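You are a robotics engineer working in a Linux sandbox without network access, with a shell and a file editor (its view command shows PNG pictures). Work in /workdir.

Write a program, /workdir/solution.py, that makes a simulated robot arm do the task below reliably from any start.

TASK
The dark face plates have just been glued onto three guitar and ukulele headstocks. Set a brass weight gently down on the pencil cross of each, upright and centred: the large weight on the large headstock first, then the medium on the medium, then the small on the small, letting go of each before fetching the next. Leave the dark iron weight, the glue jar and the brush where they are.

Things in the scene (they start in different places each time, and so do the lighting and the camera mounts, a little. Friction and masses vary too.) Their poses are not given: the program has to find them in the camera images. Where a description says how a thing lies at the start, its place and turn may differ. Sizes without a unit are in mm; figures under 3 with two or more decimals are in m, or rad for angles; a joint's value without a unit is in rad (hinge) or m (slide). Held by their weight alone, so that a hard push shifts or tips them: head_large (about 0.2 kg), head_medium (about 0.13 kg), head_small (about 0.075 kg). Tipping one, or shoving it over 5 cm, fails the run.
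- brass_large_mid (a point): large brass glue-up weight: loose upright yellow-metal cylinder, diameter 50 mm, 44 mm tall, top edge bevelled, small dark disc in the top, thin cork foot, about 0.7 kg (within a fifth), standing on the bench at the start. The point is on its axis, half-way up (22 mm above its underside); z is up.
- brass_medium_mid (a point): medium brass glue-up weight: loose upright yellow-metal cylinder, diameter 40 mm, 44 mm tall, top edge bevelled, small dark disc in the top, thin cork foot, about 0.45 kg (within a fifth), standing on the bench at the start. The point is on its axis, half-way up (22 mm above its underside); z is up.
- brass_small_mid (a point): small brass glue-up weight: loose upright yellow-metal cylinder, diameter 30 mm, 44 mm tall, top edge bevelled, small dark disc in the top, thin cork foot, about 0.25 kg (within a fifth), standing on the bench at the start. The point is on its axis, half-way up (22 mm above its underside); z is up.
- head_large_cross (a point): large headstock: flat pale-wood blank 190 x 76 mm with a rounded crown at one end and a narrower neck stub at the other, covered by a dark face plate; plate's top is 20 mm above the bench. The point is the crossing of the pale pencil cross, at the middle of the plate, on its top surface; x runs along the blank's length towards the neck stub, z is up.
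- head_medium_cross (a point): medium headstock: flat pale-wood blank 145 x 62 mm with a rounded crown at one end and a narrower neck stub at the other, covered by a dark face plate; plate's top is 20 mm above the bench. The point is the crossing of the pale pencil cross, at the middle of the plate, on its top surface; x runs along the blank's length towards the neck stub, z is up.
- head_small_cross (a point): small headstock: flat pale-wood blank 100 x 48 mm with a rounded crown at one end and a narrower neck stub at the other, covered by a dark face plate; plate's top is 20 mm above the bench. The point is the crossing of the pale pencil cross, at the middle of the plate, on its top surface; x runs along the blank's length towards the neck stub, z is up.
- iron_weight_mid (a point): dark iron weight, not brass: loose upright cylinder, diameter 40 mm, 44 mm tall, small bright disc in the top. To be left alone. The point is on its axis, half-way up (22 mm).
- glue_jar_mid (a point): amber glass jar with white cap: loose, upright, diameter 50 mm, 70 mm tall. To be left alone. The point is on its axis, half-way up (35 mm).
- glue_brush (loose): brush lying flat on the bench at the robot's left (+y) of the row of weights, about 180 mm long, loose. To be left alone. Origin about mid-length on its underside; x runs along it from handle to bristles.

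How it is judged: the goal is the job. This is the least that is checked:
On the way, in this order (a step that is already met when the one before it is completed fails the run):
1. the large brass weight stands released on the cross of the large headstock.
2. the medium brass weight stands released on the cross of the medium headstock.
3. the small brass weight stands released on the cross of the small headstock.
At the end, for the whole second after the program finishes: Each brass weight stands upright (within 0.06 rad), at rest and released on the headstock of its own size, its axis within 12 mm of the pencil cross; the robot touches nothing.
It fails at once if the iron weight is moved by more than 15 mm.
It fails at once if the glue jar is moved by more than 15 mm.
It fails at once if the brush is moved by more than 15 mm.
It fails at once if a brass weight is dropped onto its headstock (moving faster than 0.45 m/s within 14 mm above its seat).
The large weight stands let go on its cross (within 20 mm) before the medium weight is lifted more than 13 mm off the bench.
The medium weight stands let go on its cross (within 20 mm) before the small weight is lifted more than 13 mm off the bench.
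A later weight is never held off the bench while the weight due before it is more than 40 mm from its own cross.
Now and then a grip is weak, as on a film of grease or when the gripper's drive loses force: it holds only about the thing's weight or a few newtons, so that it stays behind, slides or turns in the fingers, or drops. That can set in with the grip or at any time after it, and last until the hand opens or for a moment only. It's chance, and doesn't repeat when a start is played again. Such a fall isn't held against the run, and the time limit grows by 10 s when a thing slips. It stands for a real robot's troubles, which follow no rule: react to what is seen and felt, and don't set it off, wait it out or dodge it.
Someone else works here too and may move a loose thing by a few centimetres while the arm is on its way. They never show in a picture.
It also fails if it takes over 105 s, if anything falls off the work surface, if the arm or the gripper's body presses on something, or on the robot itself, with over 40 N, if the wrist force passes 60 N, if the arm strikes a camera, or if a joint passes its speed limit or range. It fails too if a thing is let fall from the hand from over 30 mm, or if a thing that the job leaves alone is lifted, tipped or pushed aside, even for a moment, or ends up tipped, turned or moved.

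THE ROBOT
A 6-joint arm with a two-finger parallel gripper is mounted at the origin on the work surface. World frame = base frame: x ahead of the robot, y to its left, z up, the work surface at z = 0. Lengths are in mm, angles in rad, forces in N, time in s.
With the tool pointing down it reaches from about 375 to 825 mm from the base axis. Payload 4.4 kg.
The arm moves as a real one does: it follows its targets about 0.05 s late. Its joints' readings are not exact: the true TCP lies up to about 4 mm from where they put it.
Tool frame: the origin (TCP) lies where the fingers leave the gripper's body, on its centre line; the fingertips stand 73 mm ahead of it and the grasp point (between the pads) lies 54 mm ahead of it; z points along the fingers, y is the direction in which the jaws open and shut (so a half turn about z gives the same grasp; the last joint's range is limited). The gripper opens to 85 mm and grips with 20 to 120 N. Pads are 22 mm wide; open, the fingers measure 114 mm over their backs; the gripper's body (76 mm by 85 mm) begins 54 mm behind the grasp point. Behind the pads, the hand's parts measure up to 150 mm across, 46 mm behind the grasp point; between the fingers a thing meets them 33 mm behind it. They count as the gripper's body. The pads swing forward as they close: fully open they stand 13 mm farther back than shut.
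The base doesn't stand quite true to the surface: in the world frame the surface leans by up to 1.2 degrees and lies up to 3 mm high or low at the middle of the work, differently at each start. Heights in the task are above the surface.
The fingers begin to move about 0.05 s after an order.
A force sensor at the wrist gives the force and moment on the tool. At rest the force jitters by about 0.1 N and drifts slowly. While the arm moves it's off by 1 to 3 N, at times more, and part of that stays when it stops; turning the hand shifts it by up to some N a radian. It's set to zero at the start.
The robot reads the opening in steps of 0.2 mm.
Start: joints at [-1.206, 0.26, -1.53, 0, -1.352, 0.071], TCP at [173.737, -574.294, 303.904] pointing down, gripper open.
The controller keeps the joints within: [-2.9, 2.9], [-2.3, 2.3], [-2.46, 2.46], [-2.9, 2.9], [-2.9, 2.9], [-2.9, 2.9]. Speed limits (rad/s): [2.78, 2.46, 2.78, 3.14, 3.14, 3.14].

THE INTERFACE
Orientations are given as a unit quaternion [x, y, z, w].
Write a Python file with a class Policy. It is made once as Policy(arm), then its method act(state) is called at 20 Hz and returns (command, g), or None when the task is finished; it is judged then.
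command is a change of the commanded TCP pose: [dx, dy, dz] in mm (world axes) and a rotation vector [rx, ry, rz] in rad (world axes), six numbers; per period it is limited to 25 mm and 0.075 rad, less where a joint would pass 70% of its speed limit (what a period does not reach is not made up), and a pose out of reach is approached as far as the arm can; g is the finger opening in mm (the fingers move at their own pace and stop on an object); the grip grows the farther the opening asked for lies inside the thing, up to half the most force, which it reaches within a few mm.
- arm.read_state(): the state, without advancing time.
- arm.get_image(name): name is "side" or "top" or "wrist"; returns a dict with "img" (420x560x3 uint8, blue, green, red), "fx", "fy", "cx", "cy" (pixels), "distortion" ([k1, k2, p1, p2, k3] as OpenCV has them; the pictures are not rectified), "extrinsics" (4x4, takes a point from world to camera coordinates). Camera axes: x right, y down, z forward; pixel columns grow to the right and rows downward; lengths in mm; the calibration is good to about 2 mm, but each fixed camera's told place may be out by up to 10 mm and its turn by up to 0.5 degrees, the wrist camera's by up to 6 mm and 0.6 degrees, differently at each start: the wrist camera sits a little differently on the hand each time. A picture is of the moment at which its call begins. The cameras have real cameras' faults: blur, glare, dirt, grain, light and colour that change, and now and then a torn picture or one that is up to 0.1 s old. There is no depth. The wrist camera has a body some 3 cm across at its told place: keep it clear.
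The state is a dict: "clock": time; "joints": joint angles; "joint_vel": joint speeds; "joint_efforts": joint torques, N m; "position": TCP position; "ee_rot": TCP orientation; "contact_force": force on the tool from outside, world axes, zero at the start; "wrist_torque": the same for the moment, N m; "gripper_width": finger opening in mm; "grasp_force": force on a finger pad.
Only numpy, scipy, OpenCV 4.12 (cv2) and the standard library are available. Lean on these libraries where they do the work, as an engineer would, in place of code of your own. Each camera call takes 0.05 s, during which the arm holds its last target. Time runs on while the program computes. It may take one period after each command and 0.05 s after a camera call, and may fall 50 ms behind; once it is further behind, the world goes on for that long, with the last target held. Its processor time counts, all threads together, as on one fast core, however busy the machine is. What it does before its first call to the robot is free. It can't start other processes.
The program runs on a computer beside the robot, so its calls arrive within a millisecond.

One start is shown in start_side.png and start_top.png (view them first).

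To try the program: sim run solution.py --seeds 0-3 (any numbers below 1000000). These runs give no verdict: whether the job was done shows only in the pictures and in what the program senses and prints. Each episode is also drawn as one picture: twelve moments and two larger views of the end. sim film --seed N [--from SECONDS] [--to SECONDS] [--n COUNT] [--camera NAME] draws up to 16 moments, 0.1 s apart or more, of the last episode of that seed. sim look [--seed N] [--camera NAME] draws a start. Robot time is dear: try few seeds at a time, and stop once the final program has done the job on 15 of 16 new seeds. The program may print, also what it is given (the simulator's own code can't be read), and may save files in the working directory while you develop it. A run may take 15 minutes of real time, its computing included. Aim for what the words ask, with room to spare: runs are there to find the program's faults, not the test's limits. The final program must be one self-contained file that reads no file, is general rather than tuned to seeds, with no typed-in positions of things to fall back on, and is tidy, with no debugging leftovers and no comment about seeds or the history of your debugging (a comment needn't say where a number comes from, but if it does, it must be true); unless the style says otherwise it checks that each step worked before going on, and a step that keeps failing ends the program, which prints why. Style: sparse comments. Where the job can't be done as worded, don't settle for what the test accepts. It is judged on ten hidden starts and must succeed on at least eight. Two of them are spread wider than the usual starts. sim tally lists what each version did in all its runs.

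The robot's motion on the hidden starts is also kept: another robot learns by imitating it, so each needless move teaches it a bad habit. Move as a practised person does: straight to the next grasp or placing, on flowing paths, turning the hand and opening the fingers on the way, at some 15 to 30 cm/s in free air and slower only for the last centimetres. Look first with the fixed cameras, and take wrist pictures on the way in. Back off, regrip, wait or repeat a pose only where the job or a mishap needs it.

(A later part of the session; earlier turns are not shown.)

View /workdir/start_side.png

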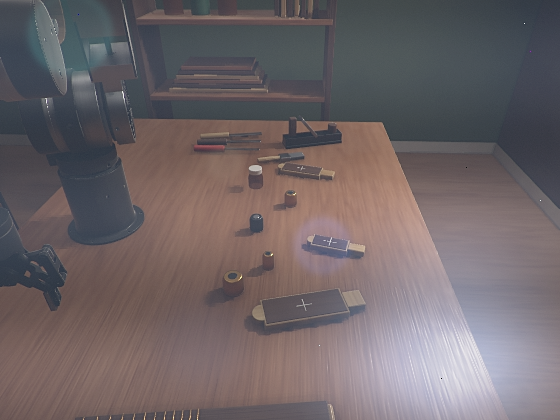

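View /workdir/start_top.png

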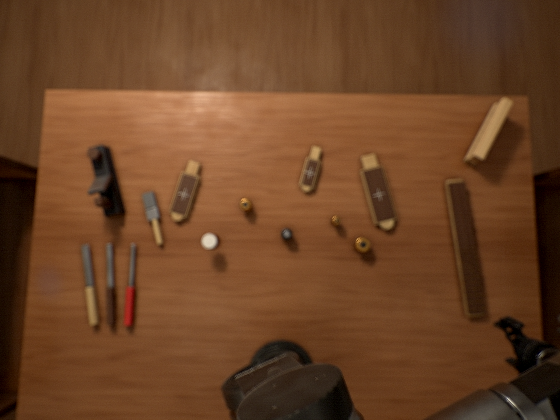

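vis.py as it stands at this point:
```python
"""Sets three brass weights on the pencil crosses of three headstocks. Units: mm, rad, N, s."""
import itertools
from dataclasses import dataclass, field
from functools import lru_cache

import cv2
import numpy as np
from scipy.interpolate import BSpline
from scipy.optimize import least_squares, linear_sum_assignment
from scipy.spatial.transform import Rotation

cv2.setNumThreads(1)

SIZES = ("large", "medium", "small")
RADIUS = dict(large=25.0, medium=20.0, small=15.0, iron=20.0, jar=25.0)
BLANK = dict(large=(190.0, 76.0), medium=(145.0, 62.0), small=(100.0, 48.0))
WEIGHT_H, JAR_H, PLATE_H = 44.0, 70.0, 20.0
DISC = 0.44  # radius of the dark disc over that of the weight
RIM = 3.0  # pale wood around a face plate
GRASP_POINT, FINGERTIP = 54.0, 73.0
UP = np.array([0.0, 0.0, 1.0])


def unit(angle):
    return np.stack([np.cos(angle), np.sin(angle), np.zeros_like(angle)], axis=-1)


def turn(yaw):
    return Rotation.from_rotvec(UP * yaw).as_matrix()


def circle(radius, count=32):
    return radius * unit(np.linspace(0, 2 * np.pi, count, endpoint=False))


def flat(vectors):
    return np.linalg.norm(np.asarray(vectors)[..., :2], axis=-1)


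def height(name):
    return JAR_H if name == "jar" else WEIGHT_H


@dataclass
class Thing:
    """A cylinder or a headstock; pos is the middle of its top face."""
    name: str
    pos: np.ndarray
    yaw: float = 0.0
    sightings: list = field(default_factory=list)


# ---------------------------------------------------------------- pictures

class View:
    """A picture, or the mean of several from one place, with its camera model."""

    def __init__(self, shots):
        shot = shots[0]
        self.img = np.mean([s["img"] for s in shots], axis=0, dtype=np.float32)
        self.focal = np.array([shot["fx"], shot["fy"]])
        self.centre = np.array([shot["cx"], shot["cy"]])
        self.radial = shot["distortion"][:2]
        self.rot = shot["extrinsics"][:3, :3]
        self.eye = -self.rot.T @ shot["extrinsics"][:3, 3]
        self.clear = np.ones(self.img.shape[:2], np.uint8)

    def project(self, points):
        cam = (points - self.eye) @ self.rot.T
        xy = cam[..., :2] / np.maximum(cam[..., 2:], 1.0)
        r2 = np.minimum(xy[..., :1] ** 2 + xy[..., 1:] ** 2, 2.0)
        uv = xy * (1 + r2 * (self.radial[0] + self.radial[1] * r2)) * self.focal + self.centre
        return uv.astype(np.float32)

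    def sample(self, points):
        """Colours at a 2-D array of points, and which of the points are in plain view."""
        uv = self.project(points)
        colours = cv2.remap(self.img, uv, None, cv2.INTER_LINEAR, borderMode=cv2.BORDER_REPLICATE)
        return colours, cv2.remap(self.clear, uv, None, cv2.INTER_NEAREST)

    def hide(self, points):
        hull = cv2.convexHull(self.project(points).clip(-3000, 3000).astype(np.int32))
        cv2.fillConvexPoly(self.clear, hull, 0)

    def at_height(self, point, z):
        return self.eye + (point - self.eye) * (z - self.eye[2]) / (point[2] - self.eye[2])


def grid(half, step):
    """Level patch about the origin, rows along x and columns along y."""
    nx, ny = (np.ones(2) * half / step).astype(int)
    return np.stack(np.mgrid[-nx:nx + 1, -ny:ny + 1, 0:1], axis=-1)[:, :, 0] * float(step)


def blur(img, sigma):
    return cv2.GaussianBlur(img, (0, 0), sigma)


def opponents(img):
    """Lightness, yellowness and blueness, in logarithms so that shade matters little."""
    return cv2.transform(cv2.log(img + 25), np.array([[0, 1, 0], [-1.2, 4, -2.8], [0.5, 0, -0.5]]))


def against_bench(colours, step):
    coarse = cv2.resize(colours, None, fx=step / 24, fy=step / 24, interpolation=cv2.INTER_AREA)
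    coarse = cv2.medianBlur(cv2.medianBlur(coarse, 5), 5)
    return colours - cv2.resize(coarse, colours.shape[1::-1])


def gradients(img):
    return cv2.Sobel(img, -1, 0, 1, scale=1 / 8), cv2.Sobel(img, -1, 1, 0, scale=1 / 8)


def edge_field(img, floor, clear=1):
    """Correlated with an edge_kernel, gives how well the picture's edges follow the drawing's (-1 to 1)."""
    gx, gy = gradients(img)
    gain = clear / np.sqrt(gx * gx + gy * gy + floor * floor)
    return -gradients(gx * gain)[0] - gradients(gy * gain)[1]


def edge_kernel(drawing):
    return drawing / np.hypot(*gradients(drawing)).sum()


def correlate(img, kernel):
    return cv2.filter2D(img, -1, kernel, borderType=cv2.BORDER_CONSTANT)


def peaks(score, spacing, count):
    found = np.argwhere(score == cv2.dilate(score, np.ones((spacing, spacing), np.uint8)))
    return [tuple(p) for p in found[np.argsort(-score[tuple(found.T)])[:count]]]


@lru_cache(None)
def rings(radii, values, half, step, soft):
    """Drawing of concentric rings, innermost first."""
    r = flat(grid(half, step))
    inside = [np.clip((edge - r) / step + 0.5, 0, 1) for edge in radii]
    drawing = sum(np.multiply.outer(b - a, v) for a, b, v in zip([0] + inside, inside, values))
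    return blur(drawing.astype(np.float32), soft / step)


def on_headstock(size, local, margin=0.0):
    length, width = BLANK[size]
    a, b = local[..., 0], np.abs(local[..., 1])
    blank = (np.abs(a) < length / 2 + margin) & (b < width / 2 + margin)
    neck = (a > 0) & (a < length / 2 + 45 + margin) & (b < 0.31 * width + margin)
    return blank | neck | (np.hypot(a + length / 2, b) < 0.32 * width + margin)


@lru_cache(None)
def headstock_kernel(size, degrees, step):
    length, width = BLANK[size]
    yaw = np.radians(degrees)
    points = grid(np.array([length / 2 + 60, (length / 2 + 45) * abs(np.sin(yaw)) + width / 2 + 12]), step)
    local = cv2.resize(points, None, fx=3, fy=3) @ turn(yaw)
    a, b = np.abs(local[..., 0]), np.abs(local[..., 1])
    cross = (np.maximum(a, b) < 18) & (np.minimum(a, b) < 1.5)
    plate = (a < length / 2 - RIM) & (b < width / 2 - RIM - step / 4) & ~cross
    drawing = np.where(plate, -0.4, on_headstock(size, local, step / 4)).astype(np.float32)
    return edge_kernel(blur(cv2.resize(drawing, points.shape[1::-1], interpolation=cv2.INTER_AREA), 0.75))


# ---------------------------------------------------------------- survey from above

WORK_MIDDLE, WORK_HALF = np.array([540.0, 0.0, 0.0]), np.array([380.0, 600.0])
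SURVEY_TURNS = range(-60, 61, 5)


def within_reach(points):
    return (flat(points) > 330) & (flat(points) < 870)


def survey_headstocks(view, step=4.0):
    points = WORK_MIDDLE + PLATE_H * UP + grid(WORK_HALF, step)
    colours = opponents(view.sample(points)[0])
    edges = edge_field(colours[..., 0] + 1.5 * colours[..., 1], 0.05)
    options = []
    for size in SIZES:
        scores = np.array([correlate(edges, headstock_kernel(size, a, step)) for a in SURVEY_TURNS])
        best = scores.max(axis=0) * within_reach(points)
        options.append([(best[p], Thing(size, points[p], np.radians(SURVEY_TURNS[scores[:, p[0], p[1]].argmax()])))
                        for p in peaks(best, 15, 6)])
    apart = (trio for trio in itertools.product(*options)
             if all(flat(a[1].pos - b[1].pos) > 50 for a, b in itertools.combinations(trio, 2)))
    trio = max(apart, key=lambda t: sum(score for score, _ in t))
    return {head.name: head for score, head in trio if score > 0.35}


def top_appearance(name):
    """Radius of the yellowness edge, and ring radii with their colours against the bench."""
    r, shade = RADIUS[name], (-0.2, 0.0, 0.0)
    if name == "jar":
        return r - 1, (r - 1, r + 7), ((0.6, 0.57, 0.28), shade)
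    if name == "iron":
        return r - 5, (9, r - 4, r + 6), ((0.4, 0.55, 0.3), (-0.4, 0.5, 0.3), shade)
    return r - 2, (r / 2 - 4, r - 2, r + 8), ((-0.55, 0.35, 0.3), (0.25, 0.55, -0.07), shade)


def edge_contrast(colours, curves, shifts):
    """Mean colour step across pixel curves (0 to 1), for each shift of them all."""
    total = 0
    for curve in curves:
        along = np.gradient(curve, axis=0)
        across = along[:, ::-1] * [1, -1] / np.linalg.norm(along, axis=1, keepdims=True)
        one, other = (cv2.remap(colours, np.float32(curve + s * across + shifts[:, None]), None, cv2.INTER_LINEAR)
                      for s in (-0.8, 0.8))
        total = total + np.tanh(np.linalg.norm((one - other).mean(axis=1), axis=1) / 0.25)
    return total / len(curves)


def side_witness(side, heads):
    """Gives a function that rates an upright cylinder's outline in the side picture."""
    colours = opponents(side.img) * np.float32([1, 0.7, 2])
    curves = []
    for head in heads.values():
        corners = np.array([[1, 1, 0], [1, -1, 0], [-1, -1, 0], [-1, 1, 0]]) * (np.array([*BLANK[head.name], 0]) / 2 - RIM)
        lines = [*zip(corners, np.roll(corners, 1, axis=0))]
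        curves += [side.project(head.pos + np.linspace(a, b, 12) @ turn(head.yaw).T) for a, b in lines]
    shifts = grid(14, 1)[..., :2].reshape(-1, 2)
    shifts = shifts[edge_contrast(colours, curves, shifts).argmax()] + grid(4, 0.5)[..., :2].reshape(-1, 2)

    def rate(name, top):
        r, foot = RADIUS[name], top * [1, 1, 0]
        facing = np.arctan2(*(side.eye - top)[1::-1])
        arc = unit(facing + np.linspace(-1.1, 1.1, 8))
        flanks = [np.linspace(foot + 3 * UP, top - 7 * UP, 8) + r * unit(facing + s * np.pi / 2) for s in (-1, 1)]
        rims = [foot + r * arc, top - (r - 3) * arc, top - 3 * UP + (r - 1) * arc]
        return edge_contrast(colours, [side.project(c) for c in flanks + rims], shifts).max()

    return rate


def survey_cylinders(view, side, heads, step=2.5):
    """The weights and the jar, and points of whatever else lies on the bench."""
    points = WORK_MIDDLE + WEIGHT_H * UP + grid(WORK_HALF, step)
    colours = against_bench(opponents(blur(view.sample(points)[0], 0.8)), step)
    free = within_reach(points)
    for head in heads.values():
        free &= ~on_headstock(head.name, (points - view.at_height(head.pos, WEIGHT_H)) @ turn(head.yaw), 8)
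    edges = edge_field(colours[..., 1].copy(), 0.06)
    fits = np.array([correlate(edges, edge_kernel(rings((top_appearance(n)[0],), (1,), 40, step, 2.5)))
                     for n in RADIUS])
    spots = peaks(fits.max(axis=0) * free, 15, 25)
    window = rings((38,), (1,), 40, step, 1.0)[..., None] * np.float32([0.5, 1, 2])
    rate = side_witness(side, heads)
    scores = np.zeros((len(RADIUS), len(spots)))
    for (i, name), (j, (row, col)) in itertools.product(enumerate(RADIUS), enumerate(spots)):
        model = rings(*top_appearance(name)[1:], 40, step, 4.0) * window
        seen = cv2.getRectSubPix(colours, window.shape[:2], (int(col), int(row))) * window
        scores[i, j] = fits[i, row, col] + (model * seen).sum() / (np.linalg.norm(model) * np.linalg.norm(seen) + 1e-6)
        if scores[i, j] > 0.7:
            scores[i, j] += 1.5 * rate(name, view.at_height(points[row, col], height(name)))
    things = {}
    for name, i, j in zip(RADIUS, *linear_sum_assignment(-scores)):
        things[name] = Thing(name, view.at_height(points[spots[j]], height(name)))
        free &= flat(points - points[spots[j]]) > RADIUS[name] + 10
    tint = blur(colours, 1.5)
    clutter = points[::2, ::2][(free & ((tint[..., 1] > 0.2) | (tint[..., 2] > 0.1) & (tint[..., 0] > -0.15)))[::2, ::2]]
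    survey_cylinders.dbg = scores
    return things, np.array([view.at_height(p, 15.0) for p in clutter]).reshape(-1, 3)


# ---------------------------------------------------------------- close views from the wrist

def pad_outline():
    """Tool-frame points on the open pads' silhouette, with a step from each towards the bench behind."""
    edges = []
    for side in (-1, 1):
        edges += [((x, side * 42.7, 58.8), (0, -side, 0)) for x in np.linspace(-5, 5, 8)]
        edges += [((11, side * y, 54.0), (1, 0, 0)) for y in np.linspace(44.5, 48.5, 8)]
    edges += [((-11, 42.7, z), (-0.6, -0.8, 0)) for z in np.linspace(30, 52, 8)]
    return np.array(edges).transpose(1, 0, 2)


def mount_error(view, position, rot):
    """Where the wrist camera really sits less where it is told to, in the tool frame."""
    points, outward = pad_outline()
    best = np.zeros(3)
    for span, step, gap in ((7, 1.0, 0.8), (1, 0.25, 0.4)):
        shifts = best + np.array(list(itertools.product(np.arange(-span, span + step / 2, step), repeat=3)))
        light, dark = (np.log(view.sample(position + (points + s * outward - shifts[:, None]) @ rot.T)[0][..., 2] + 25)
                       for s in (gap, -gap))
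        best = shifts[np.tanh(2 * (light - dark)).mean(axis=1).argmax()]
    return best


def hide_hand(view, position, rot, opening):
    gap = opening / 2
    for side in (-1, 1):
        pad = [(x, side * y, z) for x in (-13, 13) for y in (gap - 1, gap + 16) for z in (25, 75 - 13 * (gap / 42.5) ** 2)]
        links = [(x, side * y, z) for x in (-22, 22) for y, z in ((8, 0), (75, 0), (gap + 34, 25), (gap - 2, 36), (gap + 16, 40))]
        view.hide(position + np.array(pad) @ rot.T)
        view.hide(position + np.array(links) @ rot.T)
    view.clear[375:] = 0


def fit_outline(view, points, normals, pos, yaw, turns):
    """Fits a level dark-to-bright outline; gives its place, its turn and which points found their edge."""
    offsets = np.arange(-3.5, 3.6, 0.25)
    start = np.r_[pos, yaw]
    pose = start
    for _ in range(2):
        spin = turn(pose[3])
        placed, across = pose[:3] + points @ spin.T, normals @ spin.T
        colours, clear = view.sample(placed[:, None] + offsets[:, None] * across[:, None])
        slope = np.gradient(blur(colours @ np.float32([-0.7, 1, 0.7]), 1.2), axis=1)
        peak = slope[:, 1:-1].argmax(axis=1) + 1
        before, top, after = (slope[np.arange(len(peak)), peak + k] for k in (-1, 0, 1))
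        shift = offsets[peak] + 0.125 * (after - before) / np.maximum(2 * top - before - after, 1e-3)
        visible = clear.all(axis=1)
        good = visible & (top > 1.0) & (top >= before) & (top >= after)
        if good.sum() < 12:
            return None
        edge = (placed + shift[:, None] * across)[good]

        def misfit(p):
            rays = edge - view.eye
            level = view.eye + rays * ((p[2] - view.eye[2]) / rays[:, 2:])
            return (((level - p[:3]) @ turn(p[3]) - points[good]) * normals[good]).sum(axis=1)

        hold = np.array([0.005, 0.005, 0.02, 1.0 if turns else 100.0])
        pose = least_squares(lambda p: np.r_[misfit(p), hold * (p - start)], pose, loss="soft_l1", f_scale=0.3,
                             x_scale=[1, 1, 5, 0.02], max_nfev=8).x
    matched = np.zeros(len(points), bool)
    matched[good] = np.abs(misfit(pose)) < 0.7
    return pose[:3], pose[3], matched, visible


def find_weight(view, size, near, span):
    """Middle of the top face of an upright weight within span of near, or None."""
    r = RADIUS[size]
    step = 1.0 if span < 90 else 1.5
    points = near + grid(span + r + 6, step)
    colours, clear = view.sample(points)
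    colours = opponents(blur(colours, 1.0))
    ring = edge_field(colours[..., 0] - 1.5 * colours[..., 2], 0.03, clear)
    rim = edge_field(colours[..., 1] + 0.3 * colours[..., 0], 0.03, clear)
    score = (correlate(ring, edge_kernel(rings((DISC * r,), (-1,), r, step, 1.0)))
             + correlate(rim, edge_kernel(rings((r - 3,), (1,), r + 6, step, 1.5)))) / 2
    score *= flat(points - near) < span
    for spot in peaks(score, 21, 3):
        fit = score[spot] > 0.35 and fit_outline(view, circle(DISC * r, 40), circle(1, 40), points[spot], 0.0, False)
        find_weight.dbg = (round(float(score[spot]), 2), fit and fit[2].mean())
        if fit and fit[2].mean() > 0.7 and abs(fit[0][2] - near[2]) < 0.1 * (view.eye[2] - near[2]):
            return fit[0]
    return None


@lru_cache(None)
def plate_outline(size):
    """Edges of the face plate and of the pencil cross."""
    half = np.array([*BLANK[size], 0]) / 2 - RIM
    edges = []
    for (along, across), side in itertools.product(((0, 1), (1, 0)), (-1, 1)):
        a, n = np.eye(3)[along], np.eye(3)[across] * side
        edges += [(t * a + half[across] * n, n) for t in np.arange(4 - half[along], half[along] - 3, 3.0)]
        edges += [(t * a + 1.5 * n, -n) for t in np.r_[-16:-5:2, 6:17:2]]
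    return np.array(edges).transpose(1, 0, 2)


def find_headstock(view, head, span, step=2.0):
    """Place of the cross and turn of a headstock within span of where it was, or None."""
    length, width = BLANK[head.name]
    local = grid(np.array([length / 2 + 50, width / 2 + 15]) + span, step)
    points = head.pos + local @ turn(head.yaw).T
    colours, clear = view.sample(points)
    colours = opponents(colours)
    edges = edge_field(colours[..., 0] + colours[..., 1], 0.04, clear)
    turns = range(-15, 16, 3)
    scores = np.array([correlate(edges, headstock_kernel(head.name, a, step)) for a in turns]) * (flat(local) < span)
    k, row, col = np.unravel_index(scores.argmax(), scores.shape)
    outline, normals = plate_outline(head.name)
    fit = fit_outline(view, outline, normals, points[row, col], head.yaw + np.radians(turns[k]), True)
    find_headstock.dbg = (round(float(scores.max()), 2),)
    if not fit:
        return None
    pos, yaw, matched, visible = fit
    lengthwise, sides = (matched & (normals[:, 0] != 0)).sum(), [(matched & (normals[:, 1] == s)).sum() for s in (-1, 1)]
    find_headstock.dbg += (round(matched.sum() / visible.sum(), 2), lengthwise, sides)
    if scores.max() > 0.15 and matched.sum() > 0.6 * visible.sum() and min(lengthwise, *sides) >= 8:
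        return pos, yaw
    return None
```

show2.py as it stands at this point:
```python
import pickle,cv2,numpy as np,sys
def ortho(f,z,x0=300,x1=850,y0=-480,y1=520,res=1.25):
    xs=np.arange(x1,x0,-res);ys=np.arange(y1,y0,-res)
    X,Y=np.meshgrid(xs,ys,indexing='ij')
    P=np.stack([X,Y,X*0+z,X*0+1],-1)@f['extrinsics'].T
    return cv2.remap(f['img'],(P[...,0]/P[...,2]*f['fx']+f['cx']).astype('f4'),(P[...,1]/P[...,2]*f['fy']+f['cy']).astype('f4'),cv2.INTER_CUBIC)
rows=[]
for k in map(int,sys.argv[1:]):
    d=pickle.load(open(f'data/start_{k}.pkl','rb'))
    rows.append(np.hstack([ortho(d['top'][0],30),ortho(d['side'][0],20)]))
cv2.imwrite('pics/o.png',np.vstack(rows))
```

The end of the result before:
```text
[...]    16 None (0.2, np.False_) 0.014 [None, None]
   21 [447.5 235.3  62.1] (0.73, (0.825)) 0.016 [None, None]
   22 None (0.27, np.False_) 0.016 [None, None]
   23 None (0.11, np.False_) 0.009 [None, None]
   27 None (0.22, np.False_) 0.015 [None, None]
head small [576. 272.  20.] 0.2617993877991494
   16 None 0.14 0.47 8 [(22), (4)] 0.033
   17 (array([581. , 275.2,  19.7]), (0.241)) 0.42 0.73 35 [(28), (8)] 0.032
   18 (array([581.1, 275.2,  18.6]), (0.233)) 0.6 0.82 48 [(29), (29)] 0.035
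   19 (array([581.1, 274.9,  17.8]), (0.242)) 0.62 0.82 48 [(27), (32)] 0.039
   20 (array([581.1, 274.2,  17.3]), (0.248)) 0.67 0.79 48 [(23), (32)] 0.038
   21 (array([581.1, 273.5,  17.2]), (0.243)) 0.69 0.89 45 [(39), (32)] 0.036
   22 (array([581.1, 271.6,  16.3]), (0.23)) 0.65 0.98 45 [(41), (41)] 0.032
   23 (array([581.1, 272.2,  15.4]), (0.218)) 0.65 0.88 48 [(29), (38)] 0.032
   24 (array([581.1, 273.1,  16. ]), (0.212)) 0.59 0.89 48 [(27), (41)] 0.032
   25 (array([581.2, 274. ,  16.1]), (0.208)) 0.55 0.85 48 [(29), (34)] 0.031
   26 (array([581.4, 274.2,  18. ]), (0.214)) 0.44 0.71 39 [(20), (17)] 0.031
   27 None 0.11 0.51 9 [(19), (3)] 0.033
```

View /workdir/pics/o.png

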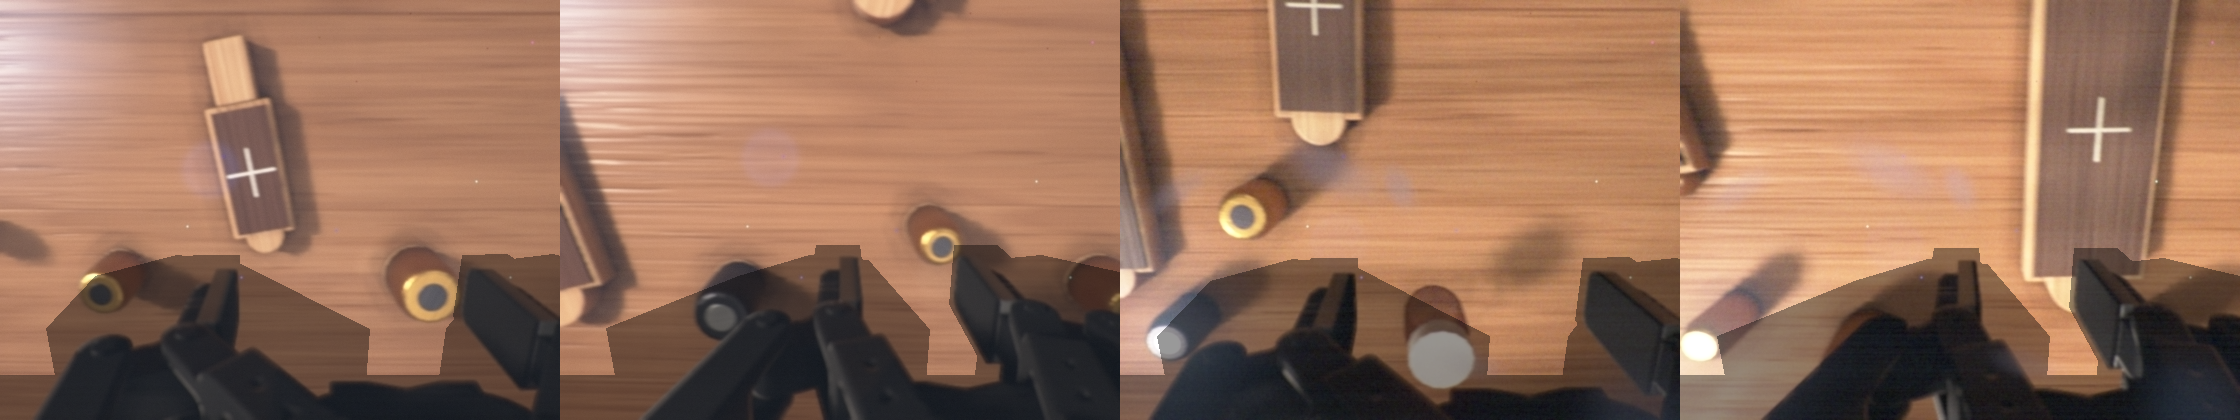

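```bash
cd /workdir; python3 - <<'E'
s=open('vis.py').read()
s=s.replace('''        links = [(x, side * y, z) for x in (-22, 22) for y, z in ((8, 0), (75, 0), (gap + 34, 25), (gap - 2, 36), (gap + 16, 40))]
''','''        links = [(x, side * y, z) for x in (-15, 15) for y, z in ((18, 0), (70, 0), (gap + 1, 28), (gap + 22, 28))]
''').replace("for x in (-13, 13) for y in (gap - 1, gap + 16)","for x in (-12, 12) for y in (gap - 1, gap + 12)")
s=s.replace('''    sightings: list = field(default_factory=list)
''','''    cov: np.ndarray = field(default_factory=lambda: np.diag([15.0, 15.0, 5.0]) ** 2)
    seen: float = -np.inf

    def sighted(self, pos, view, depth_error):
        """Kalman update; a sighting far from the estimate means that the thing was moved."""
        ray = pos - view.eye
        noise = np.eye(3) + np.outer(ray, ray) * (depth_error * np.linalg.norm(ray)) ** 2
        noise += np.outer(view.velocity, view.velocity) * 0.025 ** 2
        cov, surprise = self.cov + np.diag([0.7, 0.7, 0.1]), pos - self.pos
        if surprise @ np.linalg.solve(cov + noise, surprise) > 16:
            cov += np.diag([30.0, 30.0, 2.0]) ** 2
        gain = cov @ np.linalg.inv(cov + noise)
        self.pos, self.cov, self.seen = self.pos + gain @ surprise, cov - gain @ cov, view.clock
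''')
open('vis.py','w').write(s)
E
cat > ctl.py <<'E'


# ---------------------------------------------------------------- paths

PERIOD = 0.05
SPEED, ACCELERATION, TURN_RATE = 270.0, 700.0, 0.9
GRIP_DEPTH = 40.0  # from the TCP down to the top of a held weight
SPARE = 24.0  # opening beyond a weight's diameter
TRAVEL_Z = 190.0


def downward(yaw):
    return Rotation.from_euler("xz", [np.pi, yaw])


def rounded_path(corners, cuts):
    """Points 2 mm apart along a polyline whose corners are cut by (before, after)."""
    t = np.linspace(0, 1, 24)[:, None]
    pieces = [corners[:1]]
    for a, b, c, (before, after) in zip(corners, corners[1:], corners[2:], cuts):
        enter, leave = (b + (p - b) * cut / max(np.linalg.norm(p - b), cut * (2 if flat(p - b) > 1 else 1), 1e-6)
                        for p, cut in ((a, before), (c, after)))
        pieces.append((1 - t) ** 2 * enter + 2 * t * (1 - t) * b + t ** 2 * leave)
    points = np.vstack(pieces + [corners[-1:]])
    along = np.r_[0, np.cumsum(np.linalg.norm(np.diff(points, axis=0), axis=1))]
    even = np.linspace(0, along[-1], int(along[-1] / 2) + 3)
    return np.column_stack([np.interp(even, along, axis) for axis in points.T])


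def arch(start, goal, z, rise, fall, bulge=0.0, reach=90.0):
    """Straight up by rise, across at height z (bowed sideways by bulge), and straight down by fall."""
    over_start, over_goal = np.r_[start[:2], z], np.r_[goal[:2], z]
    corners, cuts = [start], []
    if start[2] < z - 1:
        corners.append(over_start)
        cuts.append((max(z - start[2] - rise, 5), reach))
    side = np.cross(UP, over_goal - over_start) / max(flat(goal - start), 1)
    middle = (over_start + over_goal) / 2 + bulge * side
    if flat(middle) < 400:
        middle[:2] *= 400 / flat(middle)
        bulge = 1
    if bulge:
        corners.append(middle)
        cuts.append((300, 300))
    return rounded_path(np.array(corners + [over_goal, goal]), cuts + [(reach, max(z - goal[2] - fall, 5))])


def speed_profile(path, end_speed):
    along = np.r_[0, np.cumsum(np.linalg.norm(np.diff(path, axis=0), axis=1))]
    bend = np.linalg.norm(np.gradient(np.gradient(path, along, axis=0), along, axis=0), axis=1)
    limit = np.minimum(SPEED, np.sqrt(1.3 * ACCELERATION / np.maximum(bend, 1e-6)))
    limit = np.minimum(limit, end_speed + 4.5 * (along[-1] - along))
    braking = limit ** 2 + 2 * ACCELERATION * along
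    return along, np.sqrt(np.maximum(np.minimum.accumulate(braking[::-1])[::-1] - 2 * ACCELERATION * along, 0))


def clearance(tcp, yaw, boxes, obstacles):
    """Room left at each pose between boxes (half x, half y, depth below the TCP) and posts (x, y, top, radius)."""
    away = obstacles[None, :, :3] - tcp[:, None]
    cos, sin = np.cos(yaw)[:, None], np.sin(yaw)[:, None]
    x, y = np.abs(away[..., 0] * cos + away[..., 1] * sin), np.abs(away[..., 1] * cos - away[..., 0] * sin)
    gaps = [np.maximum(np.hypot(np.maximum(x - hx, 0), np.maximum(y - hy, 0)) - obstacles[:, 3], -away[..., 2] - depth)
            for hx, hy, depth in boxes]
    return np.min(gaps, axis=(0, 2), initial=100.0)


def hand_boxes(opening):
    return [(11, opening / 2 + 15, FINGERTIP), (20, opening / 2 + 25, 34), (38, 75, 14)]


# ---------------------------------------------------------------- the job

class Mishap(Exception):
    """A step went wrong in a way that another try may mend."""


class GiveUp(Exception):
    """The job can't go on."""


class Policy:
    def __init__(self, arm):
        self.arm = arm
        self.state = None
        self.held = None
        self.opening = 85.0
        self.velocity = np.zeros(3)
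        for size in SIZES:
            for degrees in SURVEY_TURNS:
                headstock_kernel(size, degrees, 4.0)
            for degrees in CLOSE_TURNS:
                headstock_kernel(size, degrees, 2.0)
        self.steps = self.job()

    def act(self, state):
        if self.state is not None:
            self.velocity = (state["position"] - self.state["position"]) / max(state["clock"] - self.state["clock"], PERIOD)
        self.state = state
        try:
            return next(self.steps, None)
        except GiveUp as reason:
            print(f"Stopped: {reason}")
            return None

    def job(self):
        self.target = self.state["position"].copy()
        self.attitude = Rotation.from_quat(self.state["ee_rot"])
        self.survey()
        for size in SIZES:
            weight, head = self.things[size], self.heads[size]
            for attempt in range(5):
                try:
                    if attempt:
                        yield from self.recover(weight)
                    if not self.seated(weight, head):
                        yield from self.fetch(weight)
                        yield from self.set_down(weight, head)
                    break
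                except Mishap as mishap:
                    print(f"{self.state['clock']:.1f} s, {size} weight: {mishap}")
            else:
                raise GiveUp(f"the {size} weight could not be put on its cross")
        yield from self.follow(rounded_path(np.array([self.target, self.target + 75 * UP]), []))
        print("All three weights stand on their crosses.")

    # ------------------------------------------------------------ seeing

    def survey(self):
        top, side, wrist = (View([self.arm.get_image(name) for _ in range(count)])
                            for name, count in (("top", 3), ("side", 1), ("wrist", 1)))
        self.mount = mount_error(wrist, *self.pose())
        self.heads = survey_headstocks(top)
        if len(self.heads) < 3:
            raise GiveUp("not all three headstocks are in sight")
        self.things, self.clutter = survey_cylinders(top, side, self.heads)
        self.survey_errors, self.survey_shift = [], np.zeros(3)

    def pose(self):
        return self.state["position"], Rotation.from_quat(self.state["ee_rot"]).as_matrix()

    def wrist_view(self):
        self.state = self.arm.read_state()
        view = View([self.arm.get_image("wrist")])
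        position, rot = self.pose()
        view.eye = view.eye + rot @ self.mount
        view.clock, view.velocity = self.state["clock"], self.velocity
        hide_hand(view, position, rot, self.state["gripper_width"])
        return view

    def locate(self, view, thing, span=60):
        before, first = thing.pos, thing.seen < 0
        if not view.sample(thing.pos + grid(span, span / 3))[1].any():
            return False
        if thing is self.heads[thing.name]:
            found = find_headstock(view, thing, span)
            if found is None:
                return False
            thing.sighted(found[0], view, 0.8e-4)
            thing.yaw = found[1]
        else:
            found = find_weight(view, thing.name, thing.pos, span)
            if found is None:
                return False
            thing.sighted(found, view, 1.3e-4)
        if first:
            self.correct_survey((thing.pos - before + self.survey_shift) * [1, 1, 0])
        return True

    def correct_survey(self, error):
        """Shifts what only the top camera has seen by that camera's usual error."""
        self.survey_errors.append(error)
        shift = np.median([np.zeros(3)] + self.survey_errors, axis=0) - self.survey_shift
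        self.survey_shift = self.survey_shift + shift
        self.clutter = self.clutter + shift
        for thing in (*self.things.values(), *self.heads.values()):
            if thing.seen < 0:
                thing.pos = thing.pos + shift

    def glance_around(self, view):
        """Locates one more weight or headstock that happens to be in plain view."""
        for thing in (*self.heads.values(), *(self.things[size] for size in SIZES)):
            if thing.seen < 0 and view.sample(thing.pos + grid(15, 15))[1].all():
                self.locate(view, thing, 40)
                return

    def check_held(self, view):
        """Measures where the weight sits in the fingers, and blanks it out of the picture."""
        position, rot = self.pose()
        for drop in (0, 12, 24):
            found = find_weight(view, self.held.name, position + rot @ self.grip - drop * UP, 14)
            if found is not None:
                self.grip = (found - position) @ rot
                break
        rim = position + rot @ self.grip + circle(RADIUS[self.held.name] + 2)
        view.hide(np.vstack([rim, rim - WEIGHT_H * UP]))

    def seated(self, weight, head):
        return weight.seen > 0 and flat(weight.pos - head.pos) < 7 and abs(weight.pos[2] - head.pos[2] - WEIGHT_H) < 10

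    # ------------------------------------------------------------ planning

    def obstacles(self, near, without):
        posts = [[[*t.pos, RADIUS[t.name]] for t in self.things.values() if t is not without]]
        for head in self.heads.values():
            local = grid(np.array([150, 42]), 7).reshape(-1, 3)
            rim = local[on_headstock(head.name, local, -2) & ~on_headstock(head.name, local, -10)]
            posts.append(np.c_[head.pos + rim @ turn(head.yaw).T, np.full(len(rim), 4)])
        posts.append(np.c_[self.clutter, np.full(len(self.clutter), 3)])
        posts = np.vstack(posts)
        return posts[flat(posts[:, None, :2] - near[:, :2]).min(axis=1) < 125]

    def yaw(self):
        ahead = self.attitude.apply([1, 0, 0])
        return np.arctan2(ahead[1], ahead[0])

    def best_yaw(self, tcp, weight, preferred):
        """The turn of the hand that leaves room for the open fingers, with the camera on the far side."""
        outward = np.arctan2(tcp[1], tcp[0])
        yaws = np.r_[preferred, outward + np.radians(np.arange(-100, 101, 5))]
        room = clearance(np.tile(tcp, (len(yaws), 1)), yaws, hand_boxes(2 * RADIUS[weight.name] + SPARE),
                         self.obstacles(tcp[None], weight))
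        cost = -np.minimum(room, 22) + 3 * np.abs(yaws - preferred) + 8 * np.maximum(np.abs(yaws - outward / 2) - 0.4, 0)
        return yaws[cost.argmin()]

    def carry_path(self, weight, goal, yaw):
        """The shortest low arch that keeps the weight clear of things, round them rather than over."""
        r, foot = RADIUS[weight.name], self.grip[2] + WEIGHT_H
        boxes = hand_boxes(2 * r) + [(0.85 * r, 0.85 * r, foot)]
        bench = goal[2] - foot - PLATE_H
        obstacles = self.obstacles(np.linspace(self.target, goal, 12), weight)
        tall = obstacles[obstacles[:, 3] > 10]
        options = []
        for lift, bulge in itertools.product((58, 72, 95), (0, -45, 45, -90, 90)):
            path = arch(self.target, goal, max(bench + foot + lift, self.target[2] + 35), 28, 14, bulge, 60)
            probe = path[::5]
            room = clearance(probe, np.linspace(self.yaw(), yaw, len(probe)), boxes, tall)
            above = (flat(probe[:, None] - tall[:, :3]) < r + tall[:, 3] + 5).sum()
            options.append((2 * len(path) + 2 * lift + 10 * above + (np.maximum(20 - room, 0) ** 2).sum(), path))
        return min(options, key=lambda option: option[0])[1]

    # ------------------------------------------------------------ moving

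    def command(self, target=None, attitude=None):
        move = np.zeros(3) if target is None else target - self.target
        spin = np.zeros(3) if attitude is None else (attitude * self.attitude.inv()).as_rotvec()
        move *= min(1, 24.5 / max(np.linalg.norm(move), 1e-9))
        spin *= min(1, 0.074 / max(np.linalg.norm(spin), 1e-9))
        self.target, self.attitude = self.target + move, Rotation.from_rotvec(spin) * self.attitude
        return np.r_[move, spin], self.opening

    def follow(self, path, aim=None, look=None, guard=None, final=0.0, end_speed=15.0):
        """Runs along a path, bending it to where aim() puts its end.

        aim() gives the end's position, its attitude and whether the last `final` mm may be entered;
        look(left) takes a picture, and guard(left) is asked every period and may end the move.
        """
        along, limit = speed_profile(path, end_speed)
        gate = max(along[-1] - final, 0)
        risen = along[np.argmax(flat(path - path[0]) > 2)]
        s, speed, spin_rate, waited = 0.0, 0.0, 0.0, 0.0
        shift, drift, attitude = np.zeros(3), np.zeros(3), self.attitude
        clock = self.arm.read_state()["clock"] - PERIOD
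        next_look, looking = clock + 0.3, False
        while s < along[-1]:
            if looking:
                look(along[-1] - s)
                self.state = self.arm.read_state()
                next_look = self.state["clock"] + 0.14
            if guard and guard(along[-1] - s):
                return
            end, facing, ready = aim() if aim else (path[-1], attitude, True)
            dt, clock = np.clip(self.state["clock"] - clock, PERIOD, 2 * PERIOD), self.state["clock"]
            miss = end - path[-1] - shift
            spin = (facing * attitude.inv()).as_rotvec()
            angle = np.linalg.norm(spin)

            wanted = np.interp(s + speed * dt, along, limit)
            if not ready or flat(miss) > 4 or angle > 0.1:
                wanted = min(wanted, 4.5 * max(gate - s, 0))
                waited += dt * (wanted < 20)
                if waited > 2.0 or s > gate + 12 and flat(miss) > 7:
                    raise Mishap("it is not where it was expected")
            speed = min(wanted, speed + ACCELERATION * dt)
            s = min(s + speed * dt, along[-1])
            if s >= risen:
                pull = 5 * miss * min(1, 30 / max(np.linalg.norm(miss), 1e-9))
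                drift += (pull - drift) * min(1, 12 * dt)
                shift += drift * dt
                time_left = max((gate - s - 30) / SPEED, 0.18)
                spin_rate = min(angle / time_left, TURN_RATE, spin_rate + 4 * dt)
                attitude = Rotation.from_rotvec(spin * spin_rate * dt / max(angle, 1e-9)) * attitude

            # The arm holds its target during a picture, so the target leads by half a period before one.
            looking = look is not None and clock + PERIOD >= next_look and self.worth_a_look(along[-1] - s, s)
            ahead = s + looking * speed * PERIOD / 2
            yield self.command(shift + [np.interp(ahead, along, axis) for axis in path.T], attitude)

    def worth_a_look(self, left, gone):
        return 12 < left < 330 or self.held is not None and gone < 80 and left > 12

    def wait_for(self, done, seconds):
        deadline = self.state["clock"] + seconds
        while not done() and self.state["clock"] < deadline:
            yield self.command()
        return done()

    # ------------------------------------------------------------ steps

    def fetch(self, weight):
        diameter = 2 * RADIUS[weight.name]
        started = self.state["clock"]
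        planned = weight.pos
        yaw = self.best_yaw(weight.pos + GRIP_DEPTH * UP, weight, self.yaw())
        calm = self.state["contact_force"]

        def look(left):
            nonlocal yaw, planned
            view = self.wrist_view()
            self.locate(view, weight)
            if left > 70:
                self.glance_around(view)
            if flat(weight.pos - planned) > 6 and left > 45:
                yaw, planned = self.best_yaw(weight.pos + GRIP_DEPTH * UP, weight, yaw), weight.pos

        def aim():
            return weight.pos + GRIP_DEPTH * UP, downward(yaw), weight.seen > max(started, self.state["clock"] - 0.9)

        def guard(left):
            nonlocal calm
            if self.target[2] > weight.pos[2] + FINGERTIP + 25:
                calm, self.opening = self.state["contact_force"], diameter + SPARE
            elif np.linalg.norm(self.state["contact_force"] - calm) > 12:
                raise Mishap("the fingers met something on the way down")

        yield from self.follow(arch(self.target, aim()[0], TRAVEL_Z, 42, 50), aim, look, guard, final=45, end_speed=25)
        self.opening = diameter - 10
        gripped = yield from self.wait_for(
            lambda: self.state["grasp_force"] > 25 and self.state["gripper_width"] < diameter + 3, 0.9)
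        if abs(self.state["gripper_width"] - diameter) > 3.5:
            raise Mishap("the fingers did not close on it")
        self.held = weight
        position, rot = self.pose()
        self.grip = (weight.pos - position) @ rot * [1, 0, 1]

    def set_down(self, weight, head):
        diameter = 2 * RADIUS[weight.name]
        started = self.state["clock"]
        hover = 5.0

        def seat(yaw):
            return head.pos + (WEIGHT_H + hover) * UP - downward(yaw).apply(self.grip)

        def look(left):
            view = self.wrist_view()
            self.check_held(view)
            self.locate(view, head, 50)

        def aim():
            return seat(yaw), downward(yaw), head.seen > started

        def guard(left):
            position, rot = self.pose()
            if self.state["gripper_width"] < diameter - 4:
                raise Mishap("it slipped out of the fingers")
            weight.pos = position + rot @ self.grip
            self.loads.append(self.state["contact_force"][2])
            return left < 30 and self.loads[-1] > np.median(self.loads[-8:]) + 6

        self.loads = []
        yaw = self.best_yaw(seat(0.0), weight, self.yaw())
        yield from self.follow(self.carry_path(weight, seat(yaw), yaw), aim, look, guard, final=12, end_speed=14)
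        floor = self.target[2] - hover - 9
        hanging = np.median(self.loads[-6:])
        while self.state["contact_force"][2] < hanging + 3:
            guard(0)
            if self.target[2] < floor:
                raise Mishap("it did not meet the face plate")
            yield self.command(self.target - 0.6 * UP)
        self.contact = self.state["position"].copy()
        self.opening = diameter + 16
        yield self.command(self.target + 0.6 * UP)
        yield from self.wait_for(lambda: self.state["gripper_width"] > diameter + 9, 1.0)
        self.held = None
        view = self.wrist_view()
        if not (self.locate(view, weight, 20) and self.seated(weight, head)):
            raise Mishap("it is not seen standing on its cross")

    def recover(self, weight):
        self.held = None
        self.opening = 2 * RADIUS[weight.name] + SPARE
        yield from self.wait_for(lambda: self.state["gripper_width"] > self.opening - 8, 0.6)
        yield from self.follow(rounded_path(np.array([self.target, np.r_[self.target[:2], TRAVEL_Z + 10]]), []))
        for z in (WEIGHT_H, WEIGHT_H + PLATE_H):
            weight.pos = np.r_[weight.pos[:2], z]
            weight.cov = np.diag([30., 30, 6]) ** 2
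            if self.locate(self.wrist_view(), weight, 130):
                return
        raise GiveUp("lost")
E
sed -i 's/    turns = range(-15, 16, 3)/    turns = CLOSE_TURNS/; s/^SURVEY_TURNS = .*/&\nCLOSE_TURNS = range(-16, 17, 4)/' vis.py
cat > dev.py <<'E'


import pickle, zlib
np.set_printoptions(precision=1, suppress=True, linewidth=200)
_P = Policy
class Policy(_P):
    def __init__(s, arm):
        s.log = []; s.ev = []; s.shots = []
        class A:
            read_state = staticmethod(arm.read_state)
            def get_image(_, n):
                st = arm.read_state(); f = arm.get_image(n); s.shots.append((n, st, f)); return f
        super().__init__(A())
    def locate(s, view, t, span=60):
        r = super().locate(view, t, span); hd = t is s.heads[t.name]
        s.ev.append((view.clock, 'head' if hd else 'wt', t.name, r, t.pos.copy(), getattr(find_headstock if hd else find_weight, 'dbg', None)))
        return r
    def check_held(s, view):
        super().check_held(view); s.ev.append((view.clock, 'grip', s.held.name, True, s.grip.copy(), getattr(find_weight,'dbg',None)))
    def set_down(s, w, h):
        yield from super().set_down(w, h)
        print(f"{s.state['clock']:.1f}", w.name, 'off', w.pos - h.pos, 'grip', s.grip, 'contact-expected %.1f' % (s.contact[2] - s.grip[2] - 44 - h.pos[2]), 'head z %.1f' % h.pos[2], 'yaw %.2f' % s.yaw())
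    def act(s, st):
        r = None
        try:
            r = super().act(st)
            s.log.append((st, s.target.copy(), s.opening, r))
            return r
        finally:
            if r is None:
                k = zlib.crc32(s.shots[0][2]['extrinsics'].tobytes()) % 100000
                pickle.dump(dict(log=s.log, ev=s.ev, shots=s.shots, mount=s.mount), open(f'data/run_{k}.pkl', 'wb')); print('log', k, 'mount', s.mount)
E
cat > rep.py <<'E'
import pickle,sys,numpy as np,cv2
np.set_printoptions(precision=1,suppress=True,linewidth=200)
d=pickle.load(open(f'data/run_{sys.argv[1]}.pkl','rb'));a,b=float(sys.argv[2]),float(sys.argv[3])
L=[(st['clock'],f"{st['position']} cmd{t} F{st['contact_force']} w{st['gripper_width']:.1f}/{o:.0f} g{st['grasp_force']:.0f}") for st,t,o,r in d['log']] if len(sys.argv)<5 else []
L+=[(e[0]+.001,'      '+' '.join(map(str,e[1:])).replace('np.float64','').replace('np.int64','')) for e in d['ev']]
for t,s in sorted(L):
    if a<=t<=b: print('%.2f'%t,s)
ims=[]
for n,st,f in d['shots']:
    if n=='wrist' and a<=st['clock']<=b:
        im=f['img'].copy();cv2.putText(im,'%.2f'%st['clock'],(5,25),0,.9,(0,255,0),2);ims.append(cv2.resize(im,(400,300),interpolation=cv2.INTER_AREA))
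ims=ims[::(len(ims)+23)//24 or 1]
while len(ims)%4: ims.append(ims[0]*0)
if ims: cv2.imwrite('pics/o.png',np.vstack([np.hstack(ims[i:i+4]) for i in range(0,len(ims),4)]))
E
cat vis.py ctl.py dev.py > try.py; sim run try.py --seeds 0-0
```

```text
seed 0: stopped at 6.93 s: the force at the wrist passed 60 N (6.93 s, 0.26 s of it while the program computed)
  peaks (forces smoothed over 0.04 s; joint_speed as a share of its limit): {'wrist_N': 64.42, 'joint_speed': 0.45}
seed 0 drawn, picture: /workdir/pics/film_39_0.png
1 run
```

View /workdir/pics/film_39_0.png

```bash
cd /workdir; ls data | grep run
```

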